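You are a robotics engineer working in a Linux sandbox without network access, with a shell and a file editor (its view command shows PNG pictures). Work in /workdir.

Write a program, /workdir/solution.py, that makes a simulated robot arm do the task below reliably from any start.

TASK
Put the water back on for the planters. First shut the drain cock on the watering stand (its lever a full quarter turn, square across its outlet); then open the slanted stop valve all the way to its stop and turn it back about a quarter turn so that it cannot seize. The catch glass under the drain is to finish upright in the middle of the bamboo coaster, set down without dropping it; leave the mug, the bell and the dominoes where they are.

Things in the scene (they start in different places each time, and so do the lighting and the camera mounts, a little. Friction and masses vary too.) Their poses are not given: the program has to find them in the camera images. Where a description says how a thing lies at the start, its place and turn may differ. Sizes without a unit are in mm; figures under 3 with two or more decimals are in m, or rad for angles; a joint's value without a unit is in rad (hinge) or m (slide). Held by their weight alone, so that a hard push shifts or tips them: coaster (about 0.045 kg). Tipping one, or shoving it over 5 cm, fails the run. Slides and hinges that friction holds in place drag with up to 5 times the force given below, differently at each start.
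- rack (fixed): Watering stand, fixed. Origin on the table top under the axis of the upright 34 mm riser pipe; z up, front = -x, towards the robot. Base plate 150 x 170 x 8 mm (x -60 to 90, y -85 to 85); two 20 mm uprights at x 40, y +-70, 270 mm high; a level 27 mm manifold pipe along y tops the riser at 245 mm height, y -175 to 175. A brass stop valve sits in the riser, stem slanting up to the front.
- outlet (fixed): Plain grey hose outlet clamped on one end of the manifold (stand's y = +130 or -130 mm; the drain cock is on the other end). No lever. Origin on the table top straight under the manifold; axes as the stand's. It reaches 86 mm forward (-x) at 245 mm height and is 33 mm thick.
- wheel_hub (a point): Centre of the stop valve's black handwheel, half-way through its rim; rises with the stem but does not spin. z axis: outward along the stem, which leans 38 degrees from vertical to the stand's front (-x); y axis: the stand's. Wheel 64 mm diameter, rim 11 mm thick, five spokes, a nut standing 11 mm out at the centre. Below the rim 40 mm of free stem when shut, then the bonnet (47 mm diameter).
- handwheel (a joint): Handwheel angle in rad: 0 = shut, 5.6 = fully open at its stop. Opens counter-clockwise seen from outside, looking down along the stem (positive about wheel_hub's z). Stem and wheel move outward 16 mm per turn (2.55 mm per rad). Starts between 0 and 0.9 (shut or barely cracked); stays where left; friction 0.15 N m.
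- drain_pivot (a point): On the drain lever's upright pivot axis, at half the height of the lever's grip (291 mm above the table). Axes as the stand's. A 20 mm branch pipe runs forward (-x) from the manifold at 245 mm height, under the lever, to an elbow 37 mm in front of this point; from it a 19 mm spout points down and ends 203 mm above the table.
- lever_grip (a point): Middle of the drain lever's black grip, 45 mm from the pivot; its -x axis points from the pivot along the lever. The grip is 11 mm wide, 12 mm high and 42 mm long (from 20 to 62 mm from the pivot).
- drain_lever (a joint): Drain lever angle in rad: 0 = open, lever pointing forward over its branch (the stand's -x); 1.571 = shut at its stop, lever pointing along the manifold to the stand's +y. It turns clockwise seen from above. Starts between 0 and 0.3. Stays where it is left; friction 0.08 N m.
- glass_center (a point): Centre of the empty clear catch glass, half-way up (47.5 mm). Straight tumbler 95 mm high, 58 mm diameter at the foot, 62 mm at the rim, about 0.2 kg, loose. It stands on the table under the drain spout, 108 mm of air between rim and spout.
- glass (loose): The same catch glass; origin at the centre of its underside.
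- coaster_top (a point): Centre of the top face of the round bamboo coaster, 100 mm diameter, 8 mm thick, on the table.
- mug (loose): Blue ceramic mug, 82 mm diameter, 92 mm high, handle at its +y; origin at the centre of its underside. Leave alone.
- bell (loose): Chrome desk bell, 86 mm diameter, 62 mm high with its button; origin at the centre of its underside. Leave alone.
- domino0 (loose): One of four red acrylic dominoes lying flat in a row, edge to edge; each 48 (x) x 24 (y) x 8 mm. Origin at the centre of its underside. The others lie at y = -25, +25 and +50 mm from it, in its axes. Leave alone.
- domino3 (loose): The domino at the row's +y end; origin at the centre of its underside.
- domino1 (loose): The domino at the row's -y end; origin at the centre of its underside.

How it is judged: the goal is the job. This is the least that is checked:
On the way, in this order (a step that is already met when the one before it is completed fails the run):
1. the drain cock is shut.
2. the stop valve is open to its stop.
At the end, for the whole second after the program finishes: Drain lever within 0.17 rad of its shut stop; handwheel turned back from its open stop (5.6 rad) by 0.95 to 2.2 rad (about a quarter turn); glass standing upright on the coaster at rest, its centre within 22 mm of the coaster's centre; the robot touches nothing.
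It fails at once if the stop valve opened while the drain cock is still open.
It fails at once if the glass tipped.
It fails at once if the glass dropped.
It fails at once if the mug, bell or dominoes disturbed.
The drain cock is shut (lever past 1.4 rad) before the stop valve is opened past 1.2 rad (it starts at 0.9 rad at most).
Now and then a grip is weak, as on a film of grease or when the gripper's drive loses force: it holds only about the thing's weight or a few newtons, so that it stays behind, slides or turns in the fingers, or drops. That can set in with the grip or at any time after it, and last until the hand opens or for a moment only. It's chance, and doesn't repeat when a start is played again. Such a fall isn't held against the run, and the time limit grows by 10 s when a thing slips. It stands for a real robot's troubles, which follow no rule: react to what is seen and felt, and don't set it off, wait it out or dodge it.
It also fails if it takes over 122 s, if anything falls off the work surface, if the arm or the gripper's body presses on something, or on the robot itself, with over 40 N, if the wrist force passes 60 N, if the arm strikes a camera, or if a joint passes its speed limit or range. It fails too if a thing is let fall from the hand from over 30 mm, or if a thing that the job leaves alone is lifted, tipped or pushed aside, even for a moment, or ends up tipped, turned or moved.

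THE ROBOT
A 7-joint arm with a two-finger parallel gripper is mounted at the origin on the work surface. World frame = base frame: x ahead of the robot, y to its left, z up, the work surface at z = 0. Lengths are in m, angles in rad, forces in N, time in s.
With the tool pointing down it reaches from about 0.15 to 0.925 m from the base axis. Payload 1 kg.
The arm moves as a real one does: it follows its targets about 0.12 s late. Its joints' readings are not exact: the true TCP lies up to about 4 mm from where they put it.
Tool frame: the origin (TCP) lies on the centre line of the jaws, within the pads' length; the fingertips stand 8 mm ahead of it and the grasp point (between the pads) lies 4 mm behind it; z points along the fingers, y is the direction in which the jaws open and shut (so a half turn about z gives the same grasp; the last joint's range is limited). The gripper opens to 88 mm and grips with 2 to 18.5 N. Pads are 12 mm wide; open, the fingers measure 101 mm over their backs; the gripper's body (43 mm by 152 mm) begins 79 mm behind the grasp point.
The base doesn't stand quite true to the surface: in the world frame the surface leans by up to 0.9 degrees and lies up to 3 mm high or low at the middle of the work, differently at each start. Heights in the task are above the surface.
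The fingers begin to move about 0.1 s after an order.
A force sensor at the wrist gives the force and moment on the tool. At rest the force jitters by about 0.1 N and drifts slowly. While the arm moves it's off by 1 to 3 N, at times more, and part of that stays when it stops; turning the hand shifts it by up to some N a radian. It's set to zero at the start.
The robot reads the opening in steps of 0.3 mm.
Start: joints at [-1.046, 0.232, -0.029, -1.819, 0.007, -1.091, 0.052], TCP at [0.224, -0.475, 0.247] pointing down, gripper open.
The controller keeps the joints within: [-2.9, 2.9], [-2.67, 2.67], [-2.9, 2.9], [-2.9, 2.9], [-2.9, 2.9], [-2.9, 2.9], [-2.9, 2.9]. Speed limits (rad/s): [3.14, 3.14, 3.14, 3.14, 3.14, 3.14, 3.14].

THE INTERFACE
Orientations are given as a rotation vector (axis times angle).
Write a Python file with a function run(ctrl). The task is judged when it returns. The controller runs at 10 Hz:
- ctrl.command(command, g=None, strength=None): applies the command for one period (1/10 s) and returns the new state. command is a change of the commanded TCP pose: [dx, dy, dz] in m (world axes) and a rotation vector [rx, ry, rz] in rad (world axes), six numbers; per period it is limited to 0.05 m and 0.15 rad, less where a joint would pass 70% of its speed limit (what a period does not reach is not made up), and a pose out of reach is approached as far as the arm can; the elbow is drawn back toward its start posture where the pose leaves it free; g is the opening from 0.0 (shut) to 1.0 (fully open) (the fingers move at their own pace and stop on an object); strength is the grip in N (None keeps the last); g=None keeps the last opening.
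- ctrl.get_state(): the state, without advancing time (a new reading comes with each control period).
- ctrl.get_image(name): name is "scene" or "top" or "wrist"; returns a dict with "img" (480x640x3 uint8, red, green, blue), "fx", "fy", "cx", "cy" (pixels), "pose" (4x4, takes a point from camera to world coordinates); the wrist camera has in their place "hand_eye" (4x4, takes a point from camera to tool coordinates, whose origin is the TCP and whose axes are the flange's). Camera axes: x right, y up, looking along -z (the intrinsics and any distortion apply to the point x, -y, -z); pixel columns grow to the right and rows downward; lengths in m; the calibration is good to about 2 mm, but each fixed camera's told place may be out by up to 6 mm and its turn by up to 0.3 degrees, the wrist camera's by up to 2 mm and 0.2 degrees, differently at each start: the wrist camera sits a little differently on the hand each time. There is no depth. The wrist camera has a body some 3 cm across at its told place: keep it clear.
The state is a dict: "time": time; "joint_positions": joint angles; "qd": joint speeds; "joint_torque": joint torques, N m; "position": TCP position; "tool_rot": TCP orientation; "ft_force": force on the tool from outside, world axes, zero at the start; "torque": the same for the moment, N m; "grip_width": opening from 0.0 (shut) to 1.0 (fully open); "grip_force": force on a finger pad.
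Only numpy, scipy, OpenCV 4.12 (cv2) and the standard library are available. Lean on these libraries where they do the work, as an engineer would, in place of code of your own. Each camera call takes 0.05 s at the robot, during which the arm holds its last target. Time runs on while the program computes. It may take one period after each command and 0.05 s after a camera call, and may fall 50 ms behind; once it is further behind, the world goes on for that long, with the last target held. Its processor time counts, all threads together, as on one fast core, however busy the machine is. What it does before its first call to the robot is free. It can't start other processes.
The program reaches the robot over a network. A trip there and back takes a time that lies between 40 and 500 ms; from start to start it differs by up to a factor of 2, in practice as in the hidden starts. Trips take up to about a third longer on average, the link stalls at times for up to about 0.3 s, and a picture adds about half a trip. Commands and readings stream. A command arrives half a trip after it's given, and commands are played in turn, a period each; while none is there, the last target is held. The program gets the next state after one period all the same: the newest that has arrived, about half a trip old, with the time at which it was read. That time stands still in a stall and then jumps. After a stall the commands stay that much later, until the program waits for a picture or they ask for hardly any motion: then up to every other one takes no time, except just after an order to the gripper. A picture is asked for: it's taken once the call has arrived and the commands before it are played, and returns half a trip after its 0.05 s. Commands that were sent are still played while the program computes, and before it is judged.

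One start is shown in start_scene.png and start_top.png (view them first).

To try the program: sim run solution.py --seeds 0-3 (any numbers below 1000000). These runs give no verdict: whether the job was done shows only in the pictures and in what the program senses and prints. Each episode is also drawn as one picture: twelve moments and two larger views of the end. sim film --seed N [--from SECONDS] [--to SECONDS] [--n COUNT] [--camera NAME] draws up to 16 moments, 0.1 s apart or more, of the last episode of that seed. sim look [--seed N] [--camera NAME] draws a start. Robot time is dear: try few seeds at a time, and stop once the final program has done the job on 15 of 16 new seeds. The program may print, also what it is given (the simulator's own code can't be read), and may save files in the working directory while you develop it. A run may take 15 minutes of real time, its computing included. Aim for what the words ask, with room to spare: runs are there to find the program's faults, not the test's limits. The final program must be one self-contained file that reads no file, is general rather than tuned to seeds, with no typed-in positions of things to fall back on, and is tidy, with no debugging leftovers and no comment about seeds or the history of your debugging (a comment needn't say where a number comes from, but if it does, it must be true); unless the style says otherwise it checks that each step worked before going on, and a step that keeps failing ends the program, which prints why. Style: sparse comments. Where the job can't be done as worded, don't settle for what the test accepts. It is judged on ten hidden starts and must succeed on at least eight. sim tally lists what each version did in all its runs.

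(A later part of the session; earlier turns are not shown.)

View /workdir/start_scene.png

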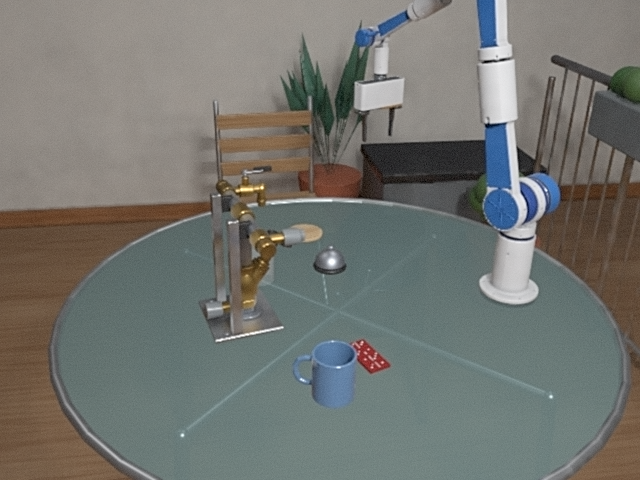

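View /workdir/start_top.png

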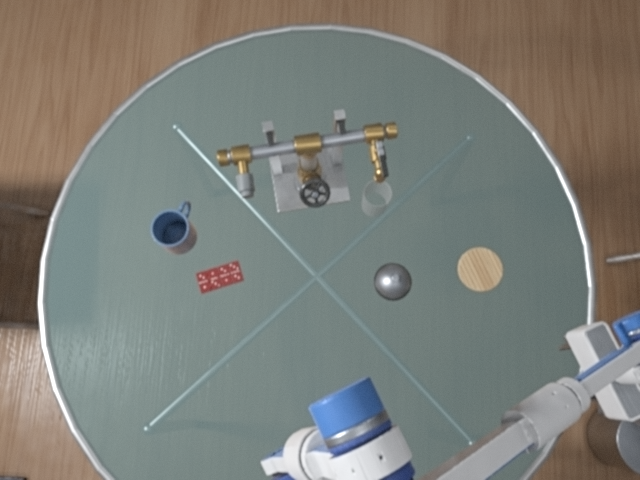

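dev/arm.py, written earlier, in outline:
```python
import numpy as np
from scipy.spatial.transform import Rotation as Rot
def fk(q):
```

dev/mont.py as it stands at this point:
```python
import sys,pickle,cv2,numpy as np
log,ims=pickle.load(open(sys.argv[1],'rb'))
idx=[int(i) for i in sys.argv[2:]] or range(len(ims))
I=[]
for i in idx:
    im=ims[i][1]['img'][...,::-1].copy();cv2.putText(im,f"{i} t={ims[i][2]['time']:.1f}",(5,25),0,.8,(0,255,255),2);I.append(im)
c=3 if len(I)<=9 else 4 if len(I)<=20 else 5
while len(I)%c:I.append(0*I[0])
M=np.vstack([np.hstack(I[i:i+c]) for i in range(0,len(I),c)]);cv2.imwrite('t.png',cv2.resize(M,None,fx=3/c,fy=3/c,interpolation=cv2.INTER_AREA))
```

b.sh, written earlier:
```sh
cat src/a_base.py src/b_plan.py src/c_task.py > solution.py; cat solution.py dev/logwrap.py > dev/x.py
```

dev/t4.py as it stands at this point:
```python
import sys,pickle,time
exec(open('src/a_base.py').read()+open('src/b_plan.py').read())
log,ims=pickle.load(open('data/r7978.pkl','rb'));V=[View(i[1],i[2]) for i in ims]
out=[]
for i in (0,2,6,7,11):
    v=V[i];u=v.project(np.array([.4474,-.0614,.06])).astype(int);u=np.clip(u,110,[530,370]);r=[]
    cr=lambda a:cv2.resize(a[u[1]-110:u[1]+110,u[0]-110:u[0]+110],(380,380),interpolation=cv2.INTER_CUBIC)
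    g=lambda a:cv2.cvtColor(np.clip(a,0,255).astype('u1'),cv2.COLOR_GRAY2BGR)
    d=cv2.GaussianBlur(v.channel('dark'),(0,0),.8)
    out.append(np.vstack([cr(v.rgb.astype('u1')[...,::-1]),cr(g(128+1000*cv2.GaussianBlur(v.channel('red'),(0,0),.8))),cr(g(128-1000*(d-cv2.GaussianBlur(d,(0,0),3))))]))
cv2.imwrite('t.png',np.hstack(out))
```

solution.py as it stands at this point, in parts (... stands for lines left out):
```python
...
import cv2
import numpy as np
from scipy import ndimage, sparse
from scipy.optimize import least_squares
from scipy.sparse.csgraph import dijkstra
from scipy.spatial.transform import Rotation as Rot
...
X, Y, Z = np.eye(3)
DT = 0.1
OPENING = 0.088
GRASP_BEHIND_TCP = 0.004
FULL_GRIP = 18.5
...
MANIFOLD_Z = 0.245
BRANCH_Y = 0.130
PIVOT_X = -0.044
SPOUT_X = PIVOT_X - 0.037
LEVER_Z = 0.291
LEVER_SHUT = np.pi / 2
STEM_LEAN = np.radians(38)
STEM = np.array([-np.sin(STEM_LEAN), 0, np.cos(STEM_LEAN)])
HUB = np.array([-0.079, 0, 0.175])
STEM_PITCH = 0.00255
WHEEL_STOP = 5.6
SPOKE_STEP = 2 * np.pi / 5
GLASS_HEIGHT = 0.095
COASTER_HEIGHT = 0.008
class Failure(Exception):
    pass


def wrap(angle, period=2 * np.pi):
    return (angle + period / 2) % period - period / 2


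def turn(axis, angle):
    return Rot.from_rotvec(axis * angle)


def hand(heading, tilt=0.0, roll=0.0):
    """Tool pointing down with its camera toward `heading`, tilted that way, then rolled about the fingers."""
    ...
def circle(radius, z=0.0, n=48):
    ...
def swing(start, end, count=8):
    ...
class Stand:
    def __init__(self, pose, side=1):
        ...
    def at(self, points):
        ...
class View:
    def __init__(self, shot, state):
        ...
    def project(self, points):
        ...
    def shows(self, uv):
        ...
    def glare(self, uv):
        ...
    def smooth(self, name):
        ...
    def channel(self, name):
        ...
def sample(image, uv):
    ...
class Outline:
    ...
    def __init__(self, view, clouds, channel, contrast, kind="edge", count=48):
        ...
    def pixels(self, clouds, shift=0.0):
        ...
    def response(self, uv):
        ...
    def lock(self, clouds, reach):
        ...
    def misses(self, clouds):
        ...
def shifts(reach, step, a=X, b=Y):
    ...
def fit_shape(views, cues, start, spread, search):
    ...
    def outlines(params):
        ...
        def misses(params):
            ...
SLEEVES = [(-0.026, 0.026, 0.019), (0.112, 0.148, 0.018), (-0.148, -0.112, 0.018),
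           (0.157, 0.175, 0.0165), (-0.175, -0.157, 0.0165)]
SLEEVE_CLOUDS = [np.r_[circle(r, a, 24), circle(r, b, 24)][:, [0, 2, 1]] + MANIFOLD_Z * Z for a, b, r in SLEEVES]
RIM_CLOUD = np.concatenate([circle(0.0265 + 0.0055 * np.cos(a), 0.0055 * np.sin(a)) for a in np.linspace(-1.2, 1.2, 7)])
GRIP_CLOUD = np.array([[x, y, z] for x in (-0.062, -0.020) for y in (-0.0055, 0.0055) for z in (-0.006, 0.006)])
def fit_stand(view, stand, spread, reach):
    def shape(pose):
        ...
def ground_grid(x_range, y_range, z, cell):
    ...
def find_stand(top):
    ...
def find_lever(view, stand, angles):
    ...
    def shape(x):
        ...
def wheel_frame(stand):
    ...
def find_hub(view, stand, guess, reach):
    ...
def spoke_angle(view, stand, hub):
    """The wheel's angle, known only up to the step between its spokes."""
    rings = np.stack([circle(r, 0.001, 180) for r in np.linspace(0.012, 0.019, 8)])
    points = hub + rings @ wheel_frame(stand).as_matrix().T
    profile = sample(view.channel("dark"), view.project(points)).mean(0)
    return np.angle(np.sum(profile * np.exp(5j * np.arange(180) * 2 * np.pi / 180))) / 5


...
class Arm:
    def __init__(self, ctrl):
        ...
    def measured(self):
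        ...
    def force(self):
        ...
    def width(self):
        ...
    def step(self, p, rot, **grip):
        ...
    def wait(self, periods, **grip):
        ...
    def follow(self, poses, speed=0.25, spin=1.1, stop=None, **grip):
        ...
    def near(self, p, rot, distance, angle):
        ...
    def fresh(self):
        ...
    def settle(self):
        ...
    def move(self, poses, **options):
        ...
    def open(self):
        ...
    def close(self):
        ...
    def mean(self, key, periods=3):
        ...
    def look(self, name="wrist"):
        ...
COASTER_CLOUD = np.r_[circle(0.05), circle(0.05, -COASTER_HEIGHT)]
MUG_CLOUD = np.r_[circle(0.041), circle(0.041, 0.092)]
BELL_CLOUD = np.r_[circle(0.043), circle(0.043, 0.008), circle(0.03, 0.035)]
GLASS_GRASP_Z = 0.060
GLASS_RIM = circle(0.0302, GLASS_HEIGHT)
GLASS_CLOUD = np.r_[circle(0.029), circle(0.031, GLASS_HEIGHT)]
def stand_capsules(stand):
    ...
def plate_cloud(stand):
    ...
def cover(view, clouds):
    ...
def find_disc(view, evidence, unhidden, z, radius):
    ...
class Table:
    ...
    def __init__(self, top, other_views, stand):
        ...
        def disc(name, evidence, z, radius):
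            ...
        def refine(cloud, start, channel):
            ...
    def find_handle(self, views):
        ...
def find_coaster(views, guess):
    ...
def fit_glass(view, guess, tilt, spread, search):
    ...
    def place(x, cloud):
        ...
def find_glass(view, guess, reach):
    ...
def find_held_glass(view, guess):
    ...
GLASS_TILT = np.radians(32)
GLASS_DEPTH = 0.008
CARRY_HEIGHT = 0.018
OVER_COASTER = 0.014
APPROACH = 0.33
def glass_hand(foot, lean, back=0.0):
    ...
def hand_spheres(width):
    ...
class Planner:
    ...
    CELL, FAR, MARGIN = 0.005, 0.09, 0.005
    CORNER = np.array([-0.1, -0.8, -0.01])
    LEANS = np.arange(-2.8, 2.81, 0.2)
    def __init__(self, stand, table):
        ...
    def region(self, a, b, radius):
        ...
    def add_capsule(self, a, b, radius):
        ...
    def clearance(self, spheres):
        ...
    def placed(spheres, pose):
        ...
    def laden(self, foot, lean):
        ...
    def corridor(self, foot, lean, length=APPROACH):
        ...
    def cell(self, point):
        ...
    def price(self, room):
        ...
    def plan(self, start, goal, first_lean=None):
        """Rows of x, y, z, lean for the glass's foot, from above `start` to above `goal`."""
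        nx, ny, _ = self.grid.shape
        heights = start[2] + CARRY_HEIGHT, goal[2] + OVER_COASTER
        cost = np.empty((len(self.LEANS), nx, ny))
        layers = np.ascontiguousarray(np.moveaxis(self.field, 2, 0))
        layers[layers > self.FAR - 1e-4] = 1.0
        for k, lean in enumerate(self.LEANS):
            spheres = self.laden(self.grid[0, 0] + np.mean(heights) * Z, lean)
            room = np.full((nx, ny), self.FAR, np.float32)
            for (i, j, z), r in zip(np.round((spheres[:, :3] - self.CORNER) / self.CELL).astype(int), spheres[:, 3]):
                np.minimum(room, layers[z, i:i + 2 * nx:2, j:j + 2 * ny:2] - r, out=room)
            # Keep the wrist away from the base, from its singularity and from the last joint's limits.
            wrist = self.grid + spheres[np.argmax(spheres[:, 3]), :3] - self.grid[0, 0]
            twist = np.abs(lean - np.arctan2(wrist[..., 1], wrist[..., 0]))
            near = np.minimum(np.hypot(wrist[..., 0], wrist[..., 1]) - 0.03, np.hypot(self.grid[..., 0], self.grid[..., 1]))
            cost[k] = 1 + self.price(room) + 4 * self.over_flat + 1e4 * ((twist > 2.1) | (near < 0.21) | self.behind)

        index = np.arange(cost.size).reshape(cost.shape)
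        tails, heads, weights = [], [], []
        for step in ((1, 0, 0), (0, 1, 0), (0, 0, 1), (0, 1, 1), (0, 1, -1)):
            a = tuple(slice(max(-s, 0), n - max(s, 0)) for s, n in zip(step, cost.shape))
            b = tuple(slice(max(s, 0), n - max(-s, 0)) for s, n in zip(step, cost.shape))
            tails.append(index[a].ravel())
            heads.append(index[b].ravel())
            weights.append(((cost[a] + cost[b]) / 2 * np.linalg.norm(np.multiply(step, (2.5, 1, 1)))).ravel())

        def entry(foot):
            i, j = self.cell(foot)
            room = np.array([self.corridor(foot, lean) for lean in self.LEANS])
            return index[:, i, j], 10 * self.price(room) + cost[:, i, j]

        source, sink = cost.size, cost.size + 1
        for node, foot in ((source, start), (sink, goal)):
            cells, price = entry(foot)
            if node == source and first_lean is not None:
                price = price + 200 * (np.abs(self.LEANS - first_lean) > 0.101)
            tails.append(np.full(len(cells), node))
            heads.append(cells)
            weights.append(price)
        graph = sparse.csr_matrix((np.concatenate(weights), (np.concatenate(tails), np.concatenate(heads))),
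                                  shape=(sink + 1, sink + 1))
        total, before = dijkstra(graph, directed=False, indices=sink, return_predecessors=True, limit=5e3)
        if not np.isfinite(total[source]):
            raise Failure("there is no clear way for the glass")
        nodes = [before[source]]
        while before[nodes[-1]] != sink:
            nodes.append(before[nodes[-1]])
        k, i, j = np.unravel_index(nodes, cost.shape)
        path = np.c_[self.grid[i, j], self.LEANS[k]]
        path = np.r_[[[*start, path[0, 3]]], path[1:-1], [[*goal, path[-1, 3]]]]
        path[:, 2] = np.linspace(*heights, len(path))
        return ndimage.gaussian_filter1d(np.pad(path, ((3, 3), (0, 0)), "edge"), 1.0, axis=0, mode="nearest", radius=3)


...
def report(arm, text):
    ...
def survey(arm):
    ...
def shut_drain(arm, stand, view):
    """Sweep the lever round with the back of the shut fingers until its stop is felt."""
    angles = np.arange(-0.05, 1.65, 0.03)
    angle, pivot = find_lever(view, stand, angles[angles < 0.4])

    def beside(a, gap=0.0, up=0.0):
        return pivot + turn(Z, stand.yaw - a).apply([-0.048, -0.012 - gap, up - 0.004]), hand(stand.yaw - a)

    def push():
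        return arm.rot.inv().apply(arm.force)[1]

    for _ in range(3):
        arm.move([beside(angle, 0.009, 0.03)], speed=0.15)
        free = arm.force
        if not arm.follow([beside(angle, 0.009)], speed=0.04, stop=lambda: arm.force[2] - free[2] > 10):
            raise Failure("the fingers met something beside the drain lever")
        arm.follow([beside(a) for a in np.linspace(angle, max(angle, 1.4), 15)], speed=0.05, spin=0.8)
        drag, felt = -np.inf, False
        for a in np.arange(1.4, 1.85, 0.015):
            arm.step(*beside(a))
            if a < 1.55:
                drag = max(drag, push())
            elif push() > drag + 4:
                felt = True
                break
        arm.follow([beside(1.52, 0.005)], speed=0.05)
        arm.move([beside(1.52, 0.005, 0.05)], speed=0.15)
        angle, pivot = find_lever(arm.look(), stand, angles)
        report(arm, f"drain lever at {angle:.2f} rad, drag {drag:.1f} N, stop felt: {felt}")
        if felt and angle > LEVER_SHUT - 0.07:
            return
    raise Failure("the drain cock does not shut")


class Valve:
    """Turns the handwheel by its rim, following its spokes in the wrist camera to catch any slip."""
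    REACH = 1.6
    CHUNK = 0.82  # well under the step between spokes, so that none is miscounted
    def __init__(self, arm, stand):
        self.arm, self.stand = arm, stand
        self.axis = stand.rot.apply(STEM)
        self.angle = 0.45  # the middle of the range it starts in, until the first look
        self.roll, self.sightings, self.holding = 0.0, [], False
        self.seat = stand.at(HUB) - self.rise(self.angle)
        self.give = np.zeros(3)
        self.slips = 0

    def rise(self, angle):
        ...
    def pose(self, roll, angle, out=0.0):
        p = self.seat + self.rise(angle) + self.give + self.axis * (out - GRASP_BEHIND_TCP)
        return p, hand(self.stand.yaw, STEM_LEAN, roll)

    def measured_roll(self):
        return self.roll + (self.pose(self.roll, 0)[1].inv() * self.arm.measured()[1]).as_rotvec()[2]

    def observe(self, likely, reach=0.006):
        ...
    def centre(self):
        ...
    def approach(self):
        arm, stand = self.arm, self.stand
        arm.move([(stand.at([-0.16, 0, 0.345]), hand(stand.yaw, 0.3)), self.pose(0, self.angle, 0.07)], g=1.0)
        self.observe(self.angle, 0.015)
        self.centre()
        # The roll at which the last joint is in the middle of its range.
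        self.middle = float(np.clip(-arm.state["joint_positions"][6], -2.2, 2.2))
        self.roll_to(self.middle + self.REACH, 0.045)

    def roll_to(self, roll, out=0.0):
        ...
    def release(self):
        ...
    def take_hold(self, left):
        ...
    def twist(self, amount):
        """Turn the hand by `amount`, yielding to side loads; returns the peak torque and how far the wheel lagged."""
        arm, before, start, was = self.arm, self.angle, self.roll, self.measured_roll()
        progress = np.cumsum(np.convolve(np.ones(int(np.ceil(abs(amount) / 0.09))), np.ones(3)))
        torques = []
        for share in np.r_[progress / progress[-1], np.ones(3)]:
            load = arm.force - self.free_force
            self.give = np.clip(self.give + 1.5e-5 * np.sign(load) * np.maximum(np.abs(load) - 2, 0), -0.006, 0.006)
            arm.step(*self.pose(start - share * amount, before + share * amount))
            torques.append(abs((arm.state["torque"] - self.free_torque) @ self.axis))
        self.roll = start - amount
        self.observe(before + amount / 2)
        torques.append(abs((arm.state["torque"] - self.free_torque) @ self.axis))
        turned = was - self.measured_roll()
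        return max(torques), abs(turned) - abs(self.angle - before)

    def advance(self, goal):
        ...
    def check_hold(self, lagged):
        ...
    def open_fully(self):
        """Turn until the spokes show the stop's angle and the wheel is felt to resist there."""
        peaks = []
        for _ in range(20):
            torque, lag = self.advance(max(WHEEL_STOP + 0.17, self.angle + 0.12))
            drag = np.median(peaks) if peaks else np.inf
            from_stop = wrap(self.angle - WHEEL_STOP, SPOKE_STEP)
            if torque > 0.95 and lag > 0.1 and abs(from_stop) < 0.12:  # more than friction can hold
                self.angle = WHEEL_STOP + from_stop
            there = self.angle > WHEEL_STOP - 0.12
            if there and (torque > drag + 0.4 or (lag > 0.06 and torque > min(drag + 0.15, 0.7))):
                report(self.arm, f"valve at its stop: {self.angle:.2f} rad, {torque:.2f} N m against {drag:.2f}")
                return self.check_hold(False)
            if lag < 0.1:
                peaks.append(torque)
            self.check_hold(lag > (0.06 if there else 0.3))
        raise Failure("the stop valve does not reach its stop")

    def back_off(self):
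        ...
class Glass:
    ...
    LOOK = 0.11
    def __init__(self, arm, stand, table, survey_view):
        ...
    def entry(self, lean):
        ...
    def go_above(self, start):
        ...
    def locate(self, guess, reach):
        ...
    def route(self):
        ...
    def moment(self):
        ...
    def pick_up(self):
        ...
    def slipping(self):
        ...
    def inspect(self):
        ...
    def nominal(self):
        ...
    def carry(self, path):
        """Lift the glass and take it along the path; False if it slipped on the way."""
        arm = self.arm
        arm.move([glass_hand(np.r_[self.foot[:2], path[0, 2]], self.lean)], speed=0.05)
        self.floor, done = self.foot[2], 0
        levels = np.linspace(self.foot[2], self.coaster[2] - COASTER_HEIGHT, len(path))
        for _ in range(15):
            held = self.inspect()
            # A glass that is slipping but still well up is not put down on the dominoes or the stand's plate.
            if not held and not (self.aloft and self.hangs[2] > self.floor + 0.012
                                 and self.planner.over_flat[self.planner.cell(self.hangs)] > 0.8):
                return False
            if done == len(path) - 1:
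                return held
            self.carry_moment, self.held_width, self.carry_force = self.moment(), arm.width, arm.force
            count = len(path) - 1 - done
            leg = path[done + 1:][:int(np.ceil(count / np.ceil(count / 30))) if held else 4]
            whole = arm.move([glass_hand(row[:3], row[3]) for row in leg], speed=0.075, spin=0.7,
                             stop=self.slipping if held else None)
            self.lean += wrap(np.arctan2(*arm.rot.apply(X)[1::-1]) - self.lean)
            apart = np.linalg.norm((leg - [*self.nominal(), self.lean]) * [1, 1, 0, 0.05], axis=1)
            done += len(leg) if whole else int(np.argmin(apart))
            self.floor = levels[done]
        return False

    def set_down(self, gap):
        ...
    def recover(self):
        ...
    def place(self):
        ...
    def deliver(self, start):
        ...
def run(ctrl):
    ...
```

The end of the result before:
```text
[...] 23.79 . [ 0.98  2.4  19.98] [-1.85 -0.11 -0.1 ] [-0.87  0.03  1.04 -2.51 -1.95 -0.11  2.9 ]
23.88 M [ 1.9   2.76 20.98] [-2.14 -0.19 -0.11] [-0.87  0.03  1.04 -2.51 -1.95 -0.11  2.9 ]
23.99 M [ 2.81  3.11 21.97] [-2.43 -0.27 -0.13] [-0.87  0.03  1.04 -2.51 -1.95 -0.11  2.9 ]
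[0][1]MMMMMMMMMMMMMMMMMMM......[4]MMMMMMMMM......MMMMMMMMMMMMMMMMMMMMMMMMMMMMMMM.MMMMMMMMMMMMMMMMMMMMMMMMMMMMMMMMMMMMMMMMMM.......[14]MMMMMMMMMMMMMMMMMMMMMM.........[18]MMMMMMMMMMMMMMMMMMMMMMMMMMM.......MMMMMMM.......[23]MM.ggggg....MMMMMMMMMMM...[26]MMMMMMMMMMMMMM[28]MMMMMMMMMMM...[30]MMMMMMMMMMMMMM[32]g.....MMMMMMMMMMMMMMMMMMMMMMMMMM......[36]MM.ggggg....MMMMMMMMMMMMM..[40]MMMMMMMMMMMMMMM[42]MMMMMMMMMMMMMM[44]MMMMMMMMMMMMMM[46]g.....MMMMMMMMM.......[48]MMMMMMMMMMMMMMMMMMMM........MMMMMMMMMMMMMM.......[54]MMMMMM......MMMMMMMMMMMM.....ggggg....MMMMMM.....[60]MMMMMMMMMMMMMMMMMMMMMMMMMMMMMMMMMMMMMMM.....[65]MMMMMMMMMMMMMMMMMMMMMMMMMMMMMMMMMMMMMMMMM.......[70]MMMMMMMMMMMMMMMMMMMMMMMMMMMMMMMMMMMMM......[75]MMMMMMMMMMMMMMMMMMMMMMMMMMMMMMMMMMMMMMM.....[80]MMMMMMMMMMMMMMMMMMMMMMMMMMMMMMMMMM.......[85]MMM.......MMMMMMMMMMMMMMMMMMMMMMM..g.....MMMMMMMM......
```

```bash
cd /workdir; cat > dev/ns2.py <<'E'
from arm import *
import pickle,glob
from scipy.optimize import least_squares
np.set_printoptions(precision=3,suppress=True,linewidth=170)
segs=[]
for f in glob.glob('data/r*.pkl'):
    log,ims=pickle.load(open(f,'rb'))
    for a,b in zip(ims,ims[1:]):
        if b[3]-a[3]>8 and a[2]['time']<45: segs.append((a[2]['joint_positions'],[l[0] for l in log[a[3]:b[3]]],b[2]['joint_positions']))
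print(len(segs))
def step(q,c,W,lam,n,M):
    p,R,J,_=fk(q);p=p+c[:3];R=Rot.from_rotvec(c[3:]).as_matrix()@R;q0=q
    for i in range(n):
        if i: pp,RR,J,_=fk(q)
        else: pp,RR=p-c[:3],Rot.from_rotvec(-c[3:]).as_matrix()@R
        D=R@RR.T;e=np.r_[p-pp,np.array([D[2,1]-D[1,2],D[0,2]-D[2,0],D[1,0]-D[0,1]])/2]
        Ji=(M[:,None]*J.T)@np.linalg.inv(J@(M[:,None]*J.T)+lam**2*np.eye(6));q=q+Ji@e
        if i==0:
            nv=np.linalg.svd(J)[2][-1];q=q+nv*(nv@(W*(Q0-q0)))
        q=np.clip(q,-LIM,LIM)
    return q0+(q-q0)*min(1,.22/max(np.abs(q-q0).max(),1e-9))
def res(W,lam,n,M=np.ones(7),S=segs[::3]):
    E=[]
    for q,C,qe in S:
        for c in C[:-1]:q=step(q,c,W,lam,n,M)
        E.append(step(q,C[-1],0*W,lam,n,M)-qe)
    return np.ravel(E)
if __name__=='__main__':
  for m in ([0,0,1,0,0,0,0],[0,1,1,1,0,0,0],[0,1,1,1,1,1,0],[0,0,1,0,1,0,0],[0,1,1,1,0,1,0]):
    print(m,[round(np.abs(res(np.array(m)*k,.02,3)).mean(),4) for k in (.05,.1,.2)])
  r=least_squares(lambda x:res(x[:7],x[7],3),[0,.05,.1,.05,0.01,0,0,.02],loss='soft_l1',f_scale=.03,max_nfev=8,diff_step=1e-2,x_scale=.05);print(r.x,np.abs(r.fun).mean())
E
time python3 dev/ns2.py
```

```text
63
[0, 0, 1, 0, 0, 0, 0] [np.float64(0.0362), np.float64(0.0289), np.float64(0.0432)]
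[0, 1, 1, 1, 0, 0, 0] [np.float64(0.0377), np.float64(0.037), np.float64(0.0524)]
[0, 1, 1, 1, 1, 1, 0] [np.float64(0.015), np.float64(0.0113), np.float64(0.0407)]
[0, 0, 1, 0, 1, 0, 0] [np.float64(0.0238), np.float64(0.0314), np.float64(0.05)]
[0, 1, 1, 1, 0, 1, 0] [np.float64(0.0423), np.float64(0.0493), np.float64(0.0758)]
[-0.     0.089  0.078  0.071  0.071  0.083 -0.004  0.02 ] 0.004988574651277247

real	0m36.130s
user	0m36.266s
sys	0m0.368s
```

```bash
cd /workdir; cat > dev/vs.py <<'E'
import sys
exec(open('dev/arm.py').read().split("if __name__")[0])
src=open('dev/ns2.py').read();exec(src[src.index("def step"):src.index("def res")])
exec(open('solution.py').read())
np.set_printoptions(precision=2,suppress=True,linewidth=170)
W=np.array([0,1,1,1,1,1,0])*.078
class Fake:
    def __init__(s):s.q=Q0.copy();s.t=0;s.H=[]
    def get_state(s):
        p,R,_,_=fk(s.q);return dict(time=s.t,position=p,tool_rot=Rot.from_matrix(R).as_rotvec(),joint_positions=s.q)
    def command(s,c,**k):
        s.q=step(s.q,c,W,.02,4,np.ones(7));s.t+=.1;s.H.append(s.q);return s.get_state()
def trial(a):
    k,delta,adapt,reach=a
    rng=np.random.default_rng(k);o=np.array([rng.uniform(.5,.71),rng.uniform(-.17,.17),0]);yaw=np.arctan2(o[1],o[0])+(rng.uniform(-.25,.25) if k%3 else rng.uniform(-.8,.7));side=rng.choice([-1,1])
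    st=Stand([*o,yaw],side);c=Fake();arm=Arm(c);ax=st.rot.apply(STEM)
    def pose(r,ang,out=0):return st.at(HUB)+ax*(out+ang*STEM_PITCH),hand(yaw,STEM_LEAN,r)*turn(Y,-delta)
    try:
        arm.move([(st.at([-.12,side*.09,.37]),hand(yaw,.3))]);arm.move([(st.at([-.04,side*.13+.05,.3]),hand(yaw-1.55))]);arm.wait(10);c.H=[]
        arm.move([(st.at([-.16,0,.345]),hand(yaw,.3)),pose(0,0,.07)]);arm.wait(3)
        mid=np.clip(-c.q[6],-2.2,2.2);roll=0;ang=0;err=0
        def roll_to(r,out=0):
            nonlocal roll
            arm.move([pose(x,ang,out) for x in np.linspace(roll,r,5)[1:]],speed=.1,spin=1.3);roll=r;arm.wait(4)
        def tw(d):
            nonlocal roll,ang,err
            arm.follow([pose(roll-d*s,ang+d*s) for s in (.25,.5,.75,1)],spin=.9);roll-=d;ang+=d;arm.wait(3);p,R=arm.measured();err=max(err,np.linalg.norm(p-arm.p)*1e3)
        roll_to(mid+reach,.045);roll_to(mid+reach);arm.wait(10)
        for i in range(4):tw(reach/2)
        arm.wait(6);roll_to(mid+reach);arm.wait(10)
        for i in range(3):tw(.8)
        tw(-.8);tw(-.8);arm.wait(6);roll_to(roll,.06)
        H=np.array(c.H);x,y=arm.p[:2]
        arm.move(swing([*arm.p,yaw,STEM_LEAN,roll],[x,y,.36,yaw,0,roll])+swing([x,y,.36,yaw-roll,0,0],[*st.at([-.15,side*.28,.34]),side*2,-GLASS_TILT,0]),speed=.3)
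        return [np.abs(np.array(c.H)[:,6]).max(),np.abs(H[:,4]).max(),-H[:,5].max(),err,c.t,0]
    except Failure: return [2.9,0,0,0,0,1]
if __name__=='__main__':
    from multiprocessing import Pool
    print(hand(0,.6).as_matrix().round(2)[:,2],(hand(0,.6)*turn(Y,-.2)).as_matrix().round(2)[:,2])
    with Pool(4) as P:
        for d in eval(sys.argv[1]):
            r=np.array(P.map(trial,[(k,d,0,1.6) for k in range(72)]))
            print(d,'fail',r[:,5].sum(),'q7 q50/90/max',np.quantile(r[:,0],[.5,.9,1]),'q5max',r[:,1].max(),'q6',np.quantile(r[:,2],[0,.1,.5]),'err',np.quantile(r[:,3],[.5,.9,1]),'t',r[:,4].max())
E
time OMP_NUM_THREADS=1 OPENBLAS_NUM_THREADS=1 python3 dev/vs.py "[0,.1,.16,.22,-.16]"
```

```text
[ 0.56 -0.   -0.83] [ 0.39 -0.   -0.92]
0 fail 0.0 q7 q50/90/max [1.91 2.51 2.88] q5max 2.0143561555781897 q6 [-0.06 -0.01  0.1 ] err [0.02 0.67 4.84] t 37.20000000000026
0.1 fail 0.0 q7 q50/90/max [1.78 2.13 2.53] q5max 2.202197792930039 q6 [-0.17 -0.04  0.1 ] err [0.   0.24 3.37] t 38.10000000000027
0.16 fail 0.0 q7 q50/90/max [1.74 2.13 2.53] q5max 2.0058037923882908 q6 [-0.13  0.    0.18] err [0.   0.12 1.36] t 37.90000000000027
0.22 fail 0.0 q7 q50/90/max [1.74 2.13 2.53] q5max 1.8875411490105691 q6 [-0.1   0.08  0.23] err [0.   0.06 1.22] t 37.80000000000027
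-0.16 fail 18.0 q7 q50/90/max [2.53 2.9  2.9 ] q5max 2.9 q6 [-0.58 -0.32 -0.1 ] err [ 0.01  2.79 23.25] t 43.300000000000345

real	0m55.995s
user	3m22.276s
sys	0m0.391s
```

```bash
cd /workdir; python3 - <<'E'
s=open('dev/vs.py').read()
s=s.replace("    st=Stand([*o,yaw],side)","    if k%4==0:o=np.array([.596,.048,0])+rng.normal(0,.02,3)*[1,1,0];yaw=.03+rng.normal(0,.06);side=1\n    st=Stand([*o,yaw],side)")
s=s.replace("        roll_to(mid+reach,.045);roll_to(mid+reach);arm.wait(10)","""        if adapt:
            roll_to(roll-c.q[6]*adapt*.5,.045);roll_to(roll);roll_to(roll-c.q[6]+reach)
        else: roll_to(mid+reach,.045);roll_to(mid+reach)
        arm.wait(10)""")
s=s.replace("arm.wait(6);roll_to(mid+reach);","arm.wait(6);roll_to(roll-c.q[6]+reach if adapt else mid+reach);")
s=s.replace("for d in eval","for d,ad in eval").replace("(k,d,0,1.6) for k in range(72)","(k,d,ad,1.6) for k in range(160)").replace("print(d,'fail'","print(d,ad,'fail'")
s=s.replace("[np.abs(np.array(c.H)[:,6]).max(),","[np.abs(np.array(c.H)[:,6]).max(),")
open('dev/vs.py','w').write(s)
E
time OMP_NUM_THREADS=1 OPENBLAS_NUM_THREADS=1 python3 dev/vs.py "[(0,0),(0,2),(.12,0),(.12,2),(.2,0),(.2,2)]"
```

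```text
[ 0.56 -0.   -0.83] [ 0.39 -0.   -0.92]
0 0 fail 3.0 q7 q50/90/max [1.94 2.56 2.9 ] q5max 2.058569712193712 q6 [-0.07 -0.02  0.07] err [0.04 0.84 5.33] t 38.20000000000027
0 2 fail 3.0 q7 q50/90/max [1.89 2.13 2.9 ] q5max 2.8999862931651657 q6 [-0.07 -0.02  0.07] err [0.04 1.38 7.91] t 41.30000000000032
0.12 0 fail 0.0 q7 q50/90/max [1.87 2.08 2.59] q5max 2.1580752639640557 q6 [-0.17 -0.09  0.11] err [0.   0.29 4.09] t 38.00000000000027
0.12 2 fail 0.0 q7 q50/90/max [1.87 2.08 2.59] q5max 2.9 q6 [-0.23 -0.18  0.1 ] err [ 0.    8.39 50.89] t 39.30000000000029
0.2 0 fail 0.0 q7 q50/90/max [1.87 2.08 2.59] q5max 1.9230337311766712 q6 [-0.12 -0.02  0.21] err [0.   0.1  2.98] t 37.80000000000027
0.2 2 fail 0.0 q7 q50/90/max [1.87 2.08 2.59] q5max 2.9 q6 [-0.18 -0.11  0.25] err [ 0.01 21.32 38.53] t 38.80000000000028

real	2m56.559s
user	10m46.899s
sys	0m0.421s
```

```bash
cd /workdir; python3 - <<'E'
s=open('src/c_task.py').read()
s=s.replace("    REACH = 1.6\n","    REACH = 1.5\n    CANT = 0.17  # along the stem itself the wrist would be stretched straight, at its singularity\n")
s=s.replace('''        p = self.seat + self.rise(angle) + self.give + self.axis * (out - GRASP_BEHIND_TCP)
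        return p, hand(self.stand.yaw, STEM_LEAN, roll)
''','''        rot = hand(self.stand.yaw, STEM_LEAN, roll) * turn(Y, -self.CANT)
        return self.seat + self.rise(angle) + self.give + self.axis * out + GRASP_BEHIND_TCP * rot.apply(Z), rot
''')
s=s.replace("return self.roll + (self.pose(self.roll, 0)[1].inv() * self.arm.measured()[1]).as_rotvec()[2]","return self.roll - (self.arm.measured()[1] * self.pose(self.roll, 0)[1].inv()).as_rotvec() @ self.axis")
s=s.replace("self.roll, self.sightings, self.holding = 0.0, [], False","self.roll, self.sightings, self.holding = stand.yaw - bearing(stand.origin), [], False")
s=s.replace('''        arm.move([(stand.at([-0.16, 0, 0.345]), hand(stand.yaw, 0.3)), self.pose(0, self.angle, 0.07)], g=1.0)''','''        in_front = stand.at([-0.16, 0, 0.345]), hand(stand.yaw, 0.3, self.roll)
        arm.move([in_front, self.pose(self.roll, self.angle, 0.07)], g=1.0)''')
s=s.replace('''float(np.clip(-arm.state["joint_positions"][6], -2.2, 2.2))''','''self.roll - arm.state["joint_positions"][6]''')
s=s.replace('''        return pivot + turn(Z, stand.yaw - a).apply([-0.048, -0.012 - gap, up - 0.004]), hand(stand.yaw - a)''','''        heading = max(stand.yaw - a, bearing(pivot) - 2.25)  # the last joint's range
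        return pivot + turn(Z, stand.yaw - a).apply([-0.048, -0.012 - gap, up - 0.004]), hand(heading)''')
open('src/c_task.py','w').write(s)
s=open('src/a_base.py').read()
s=s.replace("def turn(axis",'''def bearing(point):
    return np.arctan2(point[..., 1], point[..., 0])


def turn(axis''').replace("np.linspace(0.012, 0.019, 8)","np.linspace(0.013, 0.019, 7)")
open('src/a_base.py','w').write(s)
s=open('src/b_plan.py').read()
s=s.replace("np.arctan2(wrist[..., 1], wrist[..., 0])","bearing(wrist)")
open('src/b_plan.py','w').write(s)
s=open('src/c_task.py').read()
s=s.replace("np.arctan2(*arm.rot.apply(X)[1::-1])","bearing(arm.rot.apply(X))")
open('src/c_task.py','w').write(s)
s=open('dev/vs.py').read()
s=s.replace("arm.move([(st.at([-.16,0,.345]),hand(yaw,.3)),pose(0,0,.07)])","r0=yaw-bearing(o);arm.move([(st.at([-.16,0,.345]),hand(yaw,.3,r0)),pose(r0,0,.07)])").replace("mid=np.clip(-c.q[6],-2.2,2.2);roll=0","mid=r0-c.q[6];roll=r0").replace("(k,d,ad,1.6) for k in range(160)","(k,d,ad,1.5) for k in range(400)").replace("rng.uniform(-.8,.7)","rng.uniform(-.85,.8)").replace("hand(yaw-1.55)","hand(max(yaw-1.55,bearing(st.at([-.04,side*.13,0]))-2.25))")
open('dev/vs.py','w').write(s)
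E
sh dev/b.sh; OMP_NUM_THREADS=1 OPENBLAS_NUM_THREADS=1 python3 dev/vs.py "[(.17,0)]"; python3 - <<'E'
exec(open('solution.py').read())
for side in (1,-1):
  st=Stand([0,0,0,0],side);caps=stand_capsules(st);del caps[2:4]
  for d in (0,.17):
    o=[]
    for r in np.arange(-3,3.1,.25):
        rot=hand(0,STEM_LEAN,r)*turn(Y,-d);S=hand_spheres(OPENING);P=HUB+.004*rot.apply(Z)+rot.apply(S[:,:3])
        o.append(min((np.linalg.norm(P-a-np.clip((P-a)@(b-a)/np.sum((b-a)**2),0,1)[:,None]*(b-a),axis=1)-c-S[:,3]).min() for a,b,c in caps))
    print(side,d,(np.array(o)*1e3).astype(int))
E
```

```text
[ 0.56 -0.   -0.83] [ 0.39 -0.   -0.92]
0.17 0 fail 0.0 q7 q50/90/max [1.82 2.08 2.36] q5max 1.9222437123596154 q6 [-0.14  0.01  0.19] err [0.   0.15 4.99] t 37.50000000000026
1 0 [46 40 30 20 10  4  3  7 15 25 35 43 48 44 35 25 15  7  3  4 10 20 30 40
 44]
1 0.17 [48 39 29 19 10  4  3  8 16 26 36 41 42 44 36 26 16  8  3  4 10 19 29 39
 48]
-1 0 [44 40 30 20 10  4  3  7 15 25 35 44 48 43 35 25 15  7  3  4 10 20 30 40
 46]
-1 0.17 [48 39 29 19 10  4  3  8 16 26 30 38 42 41 33 24 16  8  3  4 10 19 29 39
 48]
```

```bash
cd /workdir; sed 's|        turned = was - self.measured_roll()|&\n        print("   ",round(turned,2),round(self.angle-before,2),round(self.angle,2),np.round([np.median(torques),max(torques)],2),round(arm.width*1e3,1),(self.give*1e3).round(1),arm.state["joint_positions"][4:].round(2))|' dev/x.py > dev/y.py; sim run dev/y.py --seeds 102 | tee /tmp/o; python3 dev/mont.py $(grep -o 'data/r.*pkl' /tmp/o) 3 4 5 6 8 9 11 13 15
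```

View /workdir/t.png

```text
seed 102: ran (79.34 s, 1.43 s of it while the program computed)
  peaks (forces smoothed over 0.04 s; joint_speed as a share of its limit): {'wrist_N': 18.1, 'joint_speed': 0.57}
  printed:
      4.4 s  stand at [ 0.596  0.048 -0.002], yaw 0.03; coaster at [ 0.423 -0.306  0.005]
     12.5 s  drain lever at 1.56 rad, drag 5.4 N, stop felt: True
        0.75 0.75 0.93 [0.2  0.24] 63.5 [ 0.4  0.  -0.4] [ 0.09 -0.26  0.38]
        0.75 0.74 1.66 [0.27 0.31] 63.5 [0.1 0.  0.1] [-0.42 -0.27  0.22]
        0.75 0.74 2.4 [0.38 0.4 ] 63.5 [-0.3  0.5  0.1] [-1.   -0.22  0.09]
        0.75 0.78 3.18 [0.31 0.34] 63.5 [-0.4  1.1  0.2] [-1.95 -0.22  0.24]
        0.67 0.71 3.8 [0.18 0.2 ] 63.5 [-0.1  0.   0.1] [ 0.12 -0.27  0.42]
        0.66 0.63 4.43 [0.27 0.31] 63.5 [-0.1  0.1  0.1] [-0.33 -0.29  0.27]
        0.67 0.68 5.11 [0.38 0.4 ] 63.5 [-0.1  0.8  0.1] [-0.81 -0.27  0.14]
        0.65 0.47 5.59 [0.39 1.34] 63.5 [-0.2  1.4  0.1] [-1.46 -0.23  0.14]
     40.5 s  valve at its stop: 5.59 rad, 1.34 N m against 0.31
        -0.78 -0.78 4.8 [0.09 1.35] 63.5 [-0.6  1.5  0.4] [-0.69 -0.28  0.14]
        -0.79 -0.78 4.02 [0.1  0.19] 63.5 [-0.6  1.5 -0.3] [-0.1  -0.29  0.28]
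     46.5 s  valve turned back to 4.04 rad
     77.8 s  the glass stands 2 mm from the coaster's centre
    data/r64816.pkl
seed 102 drawn, picture: /workdir/pics/film_17_102.png
1 run
```

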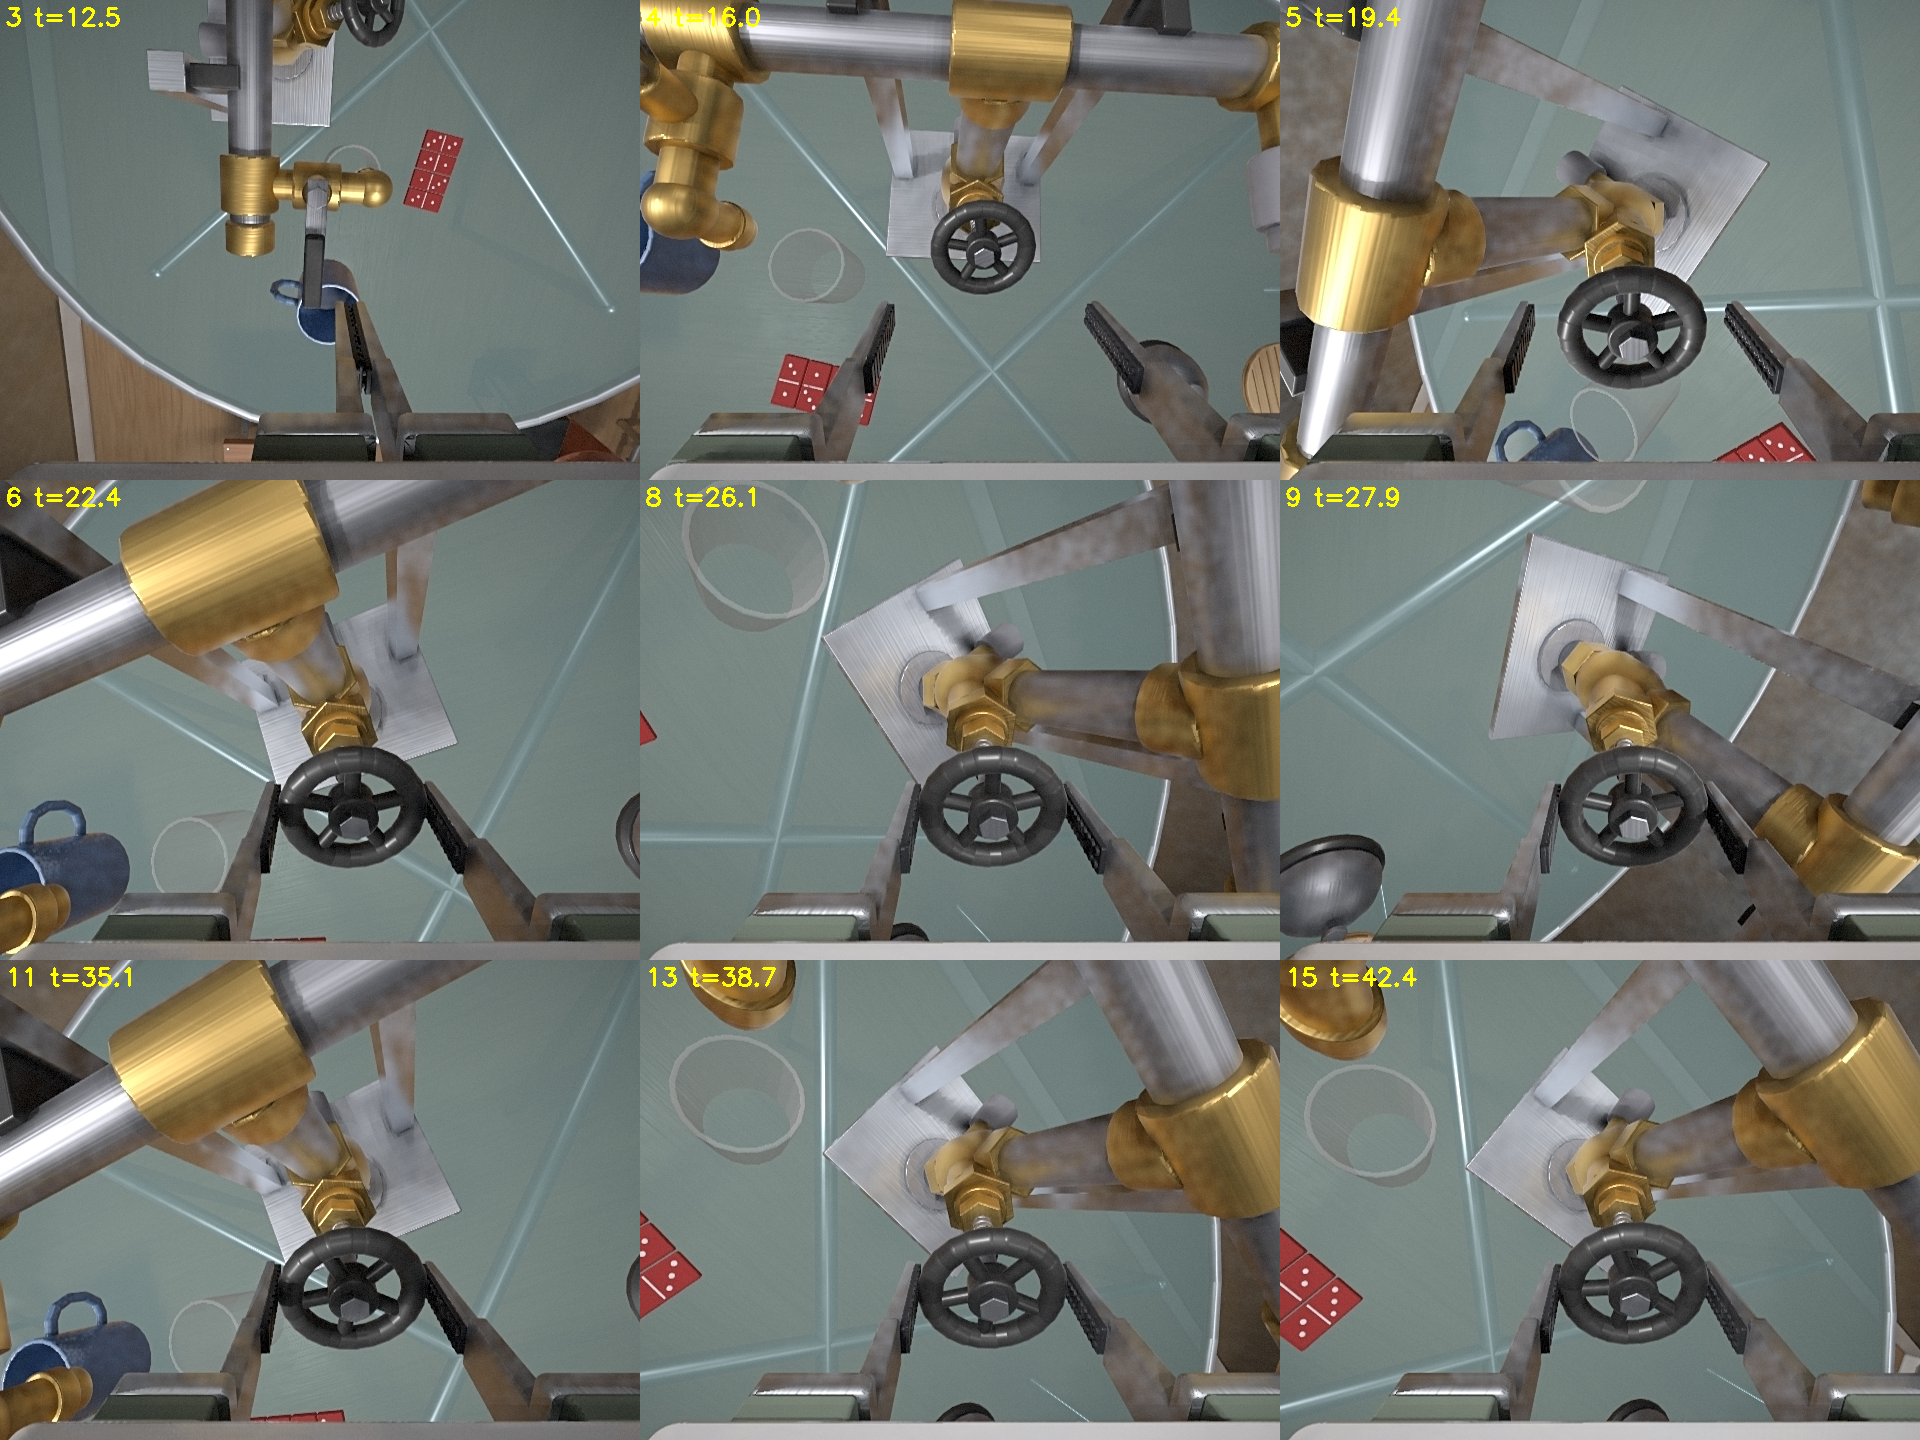

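```bash
cd /workdir; python3 - <<'E'
import pickle
exec(open('solution.py').read())
np.set_printoptions(precision=2,suppress=True,linewidth=170)
log,ims=pickle.load(open('data/r64816.pkl','rb'));ax=Stand([0,0,0,.03]).rot.apply(STEM)
S=[s for c,g,s in log if 19.5<s['time']<28];s0=S[1];S=S[14::3]
for L in (0,.12,.16):
    print(L,np.array([(s['torque']-s0['torque']+np.cross(-L*Rot.from_rotvec(s['tool_rot']).apply(Z),s['ft_force']-s0['ft_force']))@ax for s in S]))
print(np.array([Rot.from_rotvec(s['tool_rot']).inv().apply(s['torque']-s0['torque']) for s in S]).T);print(np.array([Rot.from_rotvec(s['tool_rot']).inv().apply(s['ft_force']-s0['ft_force']) for s in S]).T)
E
```

```text
0 [-0.2  -0.23 -0.21 -0.19 -0.26 -0.27 -0.29 -0.31 -0.28 -0.28 -0.41 -0.4  -0.39 -0.27 -0.35 -0.34 -0.32 -0.27]
0.12 [-0.18 -0.22 -0.19 -0.17 -0.22 -0.24 -0.26 -0.27 -0.24 -0.2  -0.31 -0.3  -0.29 -0.24 -0.28 -0.29 -0.27 -0.28]
0.16 [-0.17 -0.21 -0.18 -0.16 -0.21 -0.23 -0.25 -0.26 -0.23 -0.18 -0.28 -0.26 -0.25 -0.23 -0.26 -0.27 -0.25 -0.28]
[[ 0.29  0.31  0.33  0.31  0.56  0.62  0.6   0.63  0.57  0.86  1.08  0.91  0.7   0.06  0.35  0.2  -0.07 -0.7 ]
 [-0.24  0.3   0.36  0.33 -0.16 -0.15 -0.31 -0.2   0.01  0.34  0.17  0.34  0.5   0.92  0.88  0.94  1.06  0.9 ]
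 [ 0.16  0.18  0.16  0.14  0.16  0.17  0.2   0.21  0.19  0.14  0.23  0.25  0.27  0.26  0.29  0.31  0.34  0.39]]
[[-1.11  2.01  1.67  1.35 -1.27 -1.05 -1.83 -1.48 -1.27  1.18  0.14  1.28  1.58  4.24  3.81  4.06  5.25  4.41]
 [-1.04 -0.57 -1.26 -0.89 -1.74 -1.54 -1.71 -1.97 -1.8  -3.87 -4.77 -5.15 -5.02 -1.55 -3.03 -2.7  -2.71  0.56]
 [-0.19  7.63  7.91  5.36 -6.46 -6.09 -5.18 -4.28 -3.13 -3.7  -4.58 -4.45 -4.92  0.64  1.15  1.2  -1.37 -5.62]]
```

```bash
cd /workdir; python3 - <<'E'
s=open('src/c_task.py').read()
s=s.replace("max(WHEEL_STOP + 0.17, self.angle + 0.12)","max(WHEEL_STOP + 0.17, self.angle + 0.17)")
s=s.replace("if there and (torque > drag + 0.4 or (lag > 0.06 and torque > min(drag + 0.15, 0.7))):","if there and torque > 0.7 and (torque > drag + 0.4 or lag > 0.1):")
s=s.replace("lag > (0.06 if there else 0.3)","lag > (0.1 if there else 0.3)")
s=s.replace("max(WHEEL_STOP + 0.17, self.angle + 0.17)","max(WHEEL_STOP, self.angle) + 0.17")
open('src/c_task.py','w').write(s)
E
sh dev/b.sh; awk 'length>125' solution.py; sim run solution.py --seeds 200-203
```

```text
        return self.view.project(points[self.first] + self.share[:, None] * (points[self.second] - points[self.first]) + shift)
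seed 200: ran (79.5 s, 1.1 s of it while the program computed)
  peaks (forces smoothed over 0.04 s; joint_speed as a share of its limit): {'wrist_N': 13.04, 'joint_speed': 0.56}
  printed:
      4.2 s  stand at [0.59  0.036 0.003], yaw 0.00; coaster at [ 0.585 -0.333  0.011]
     12.0 s  drain lever at 1.56 rad, drag 2.4 N, stop felt: True
     39.5 s  valve at its stop: 5.57 rad, 1.23 N m against 0.28
     45.4 s  valve turned back to 3.99 rad
     78.1 s  the glass stands 2 mm from the coaster's centre
seed 201: ran (78.83 s, 1.43 s of it while the program computed)
  peaks (forces smoothed over 0.04 s; joint_speed as a share of its limit): {'wrist_N': 25.31, 'joint_speed': 0.55}
  printed:
      4.9 s  stand at [ 0.624  0.034 -0.001], yaw -0.13; coaster at [0.477 0.269 0.009]
     14.5 s  drain lever at 1.57 rad, drag 8.3 N, stop felt: True
     41.7 s  valve at its stop: 5.59 rad, 1.49 N m against 0.32
     48.4 s  valve turned back to 4.05 rad
     77.4 s  the glass stands 1 mm from the coaster's centre
seed 202: ran (73.06 s, 1.1 s of it while the program computed)
  peaks (forces smoothed over 0.04 s; joint_speed as a share of its limit): {'wrist_N': 18.53, 'joint_speed': 0.6}
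  printed:
      4.2 s  stand at [ 0.565 -0.022 -0.001], yaw 0.20; coaster at [0.495 0.263 0.008]
     12.8 s  drain lever at 1.58 rad, drag 5.2 N, stop felt: True
     40.7 s  valve at its stop: 5.60 rad, 1.29 N m against 0.26
     46.9 s  valve turned back to 4.00 rad
     71.6 s  the glass stands 3 mm from the coaster's centre
seed 203: ran (75.82 s, 1.18 s of it while the program computed)
  peaks (forces smoothed over 0.04 s; joint_speed as a share of its limit): {'wrist_N': 21.91, 'joint_speed': 0.56}
  printed:
      4.5 s  stand at [0.649 0.067 0.001], yaw -0.23; coaster at [ 0.452 -0.231  0.008]
     13.3 s  drain lever at 1.58 rad, drag 7.8 N, stop felt: True
     40.2 s  valve at its stop: 5.68 rad, 1.33 N m against 0.28
     46.5 s  valve turned back to 4.12 rad
     74.4 s  the glass stands 3 mm from the coaster's centre
seed 200 drawn, picture: /workdir/pics/film_21_200.png
seed 201 drawn, picture: /workdir/pics/film_21_201.png
seed 202 drawn, picture: /workdir/pics/film_21_202.png
seed 203 drawn, picture: /workdir/pics/film_21_203.png
4 run
```

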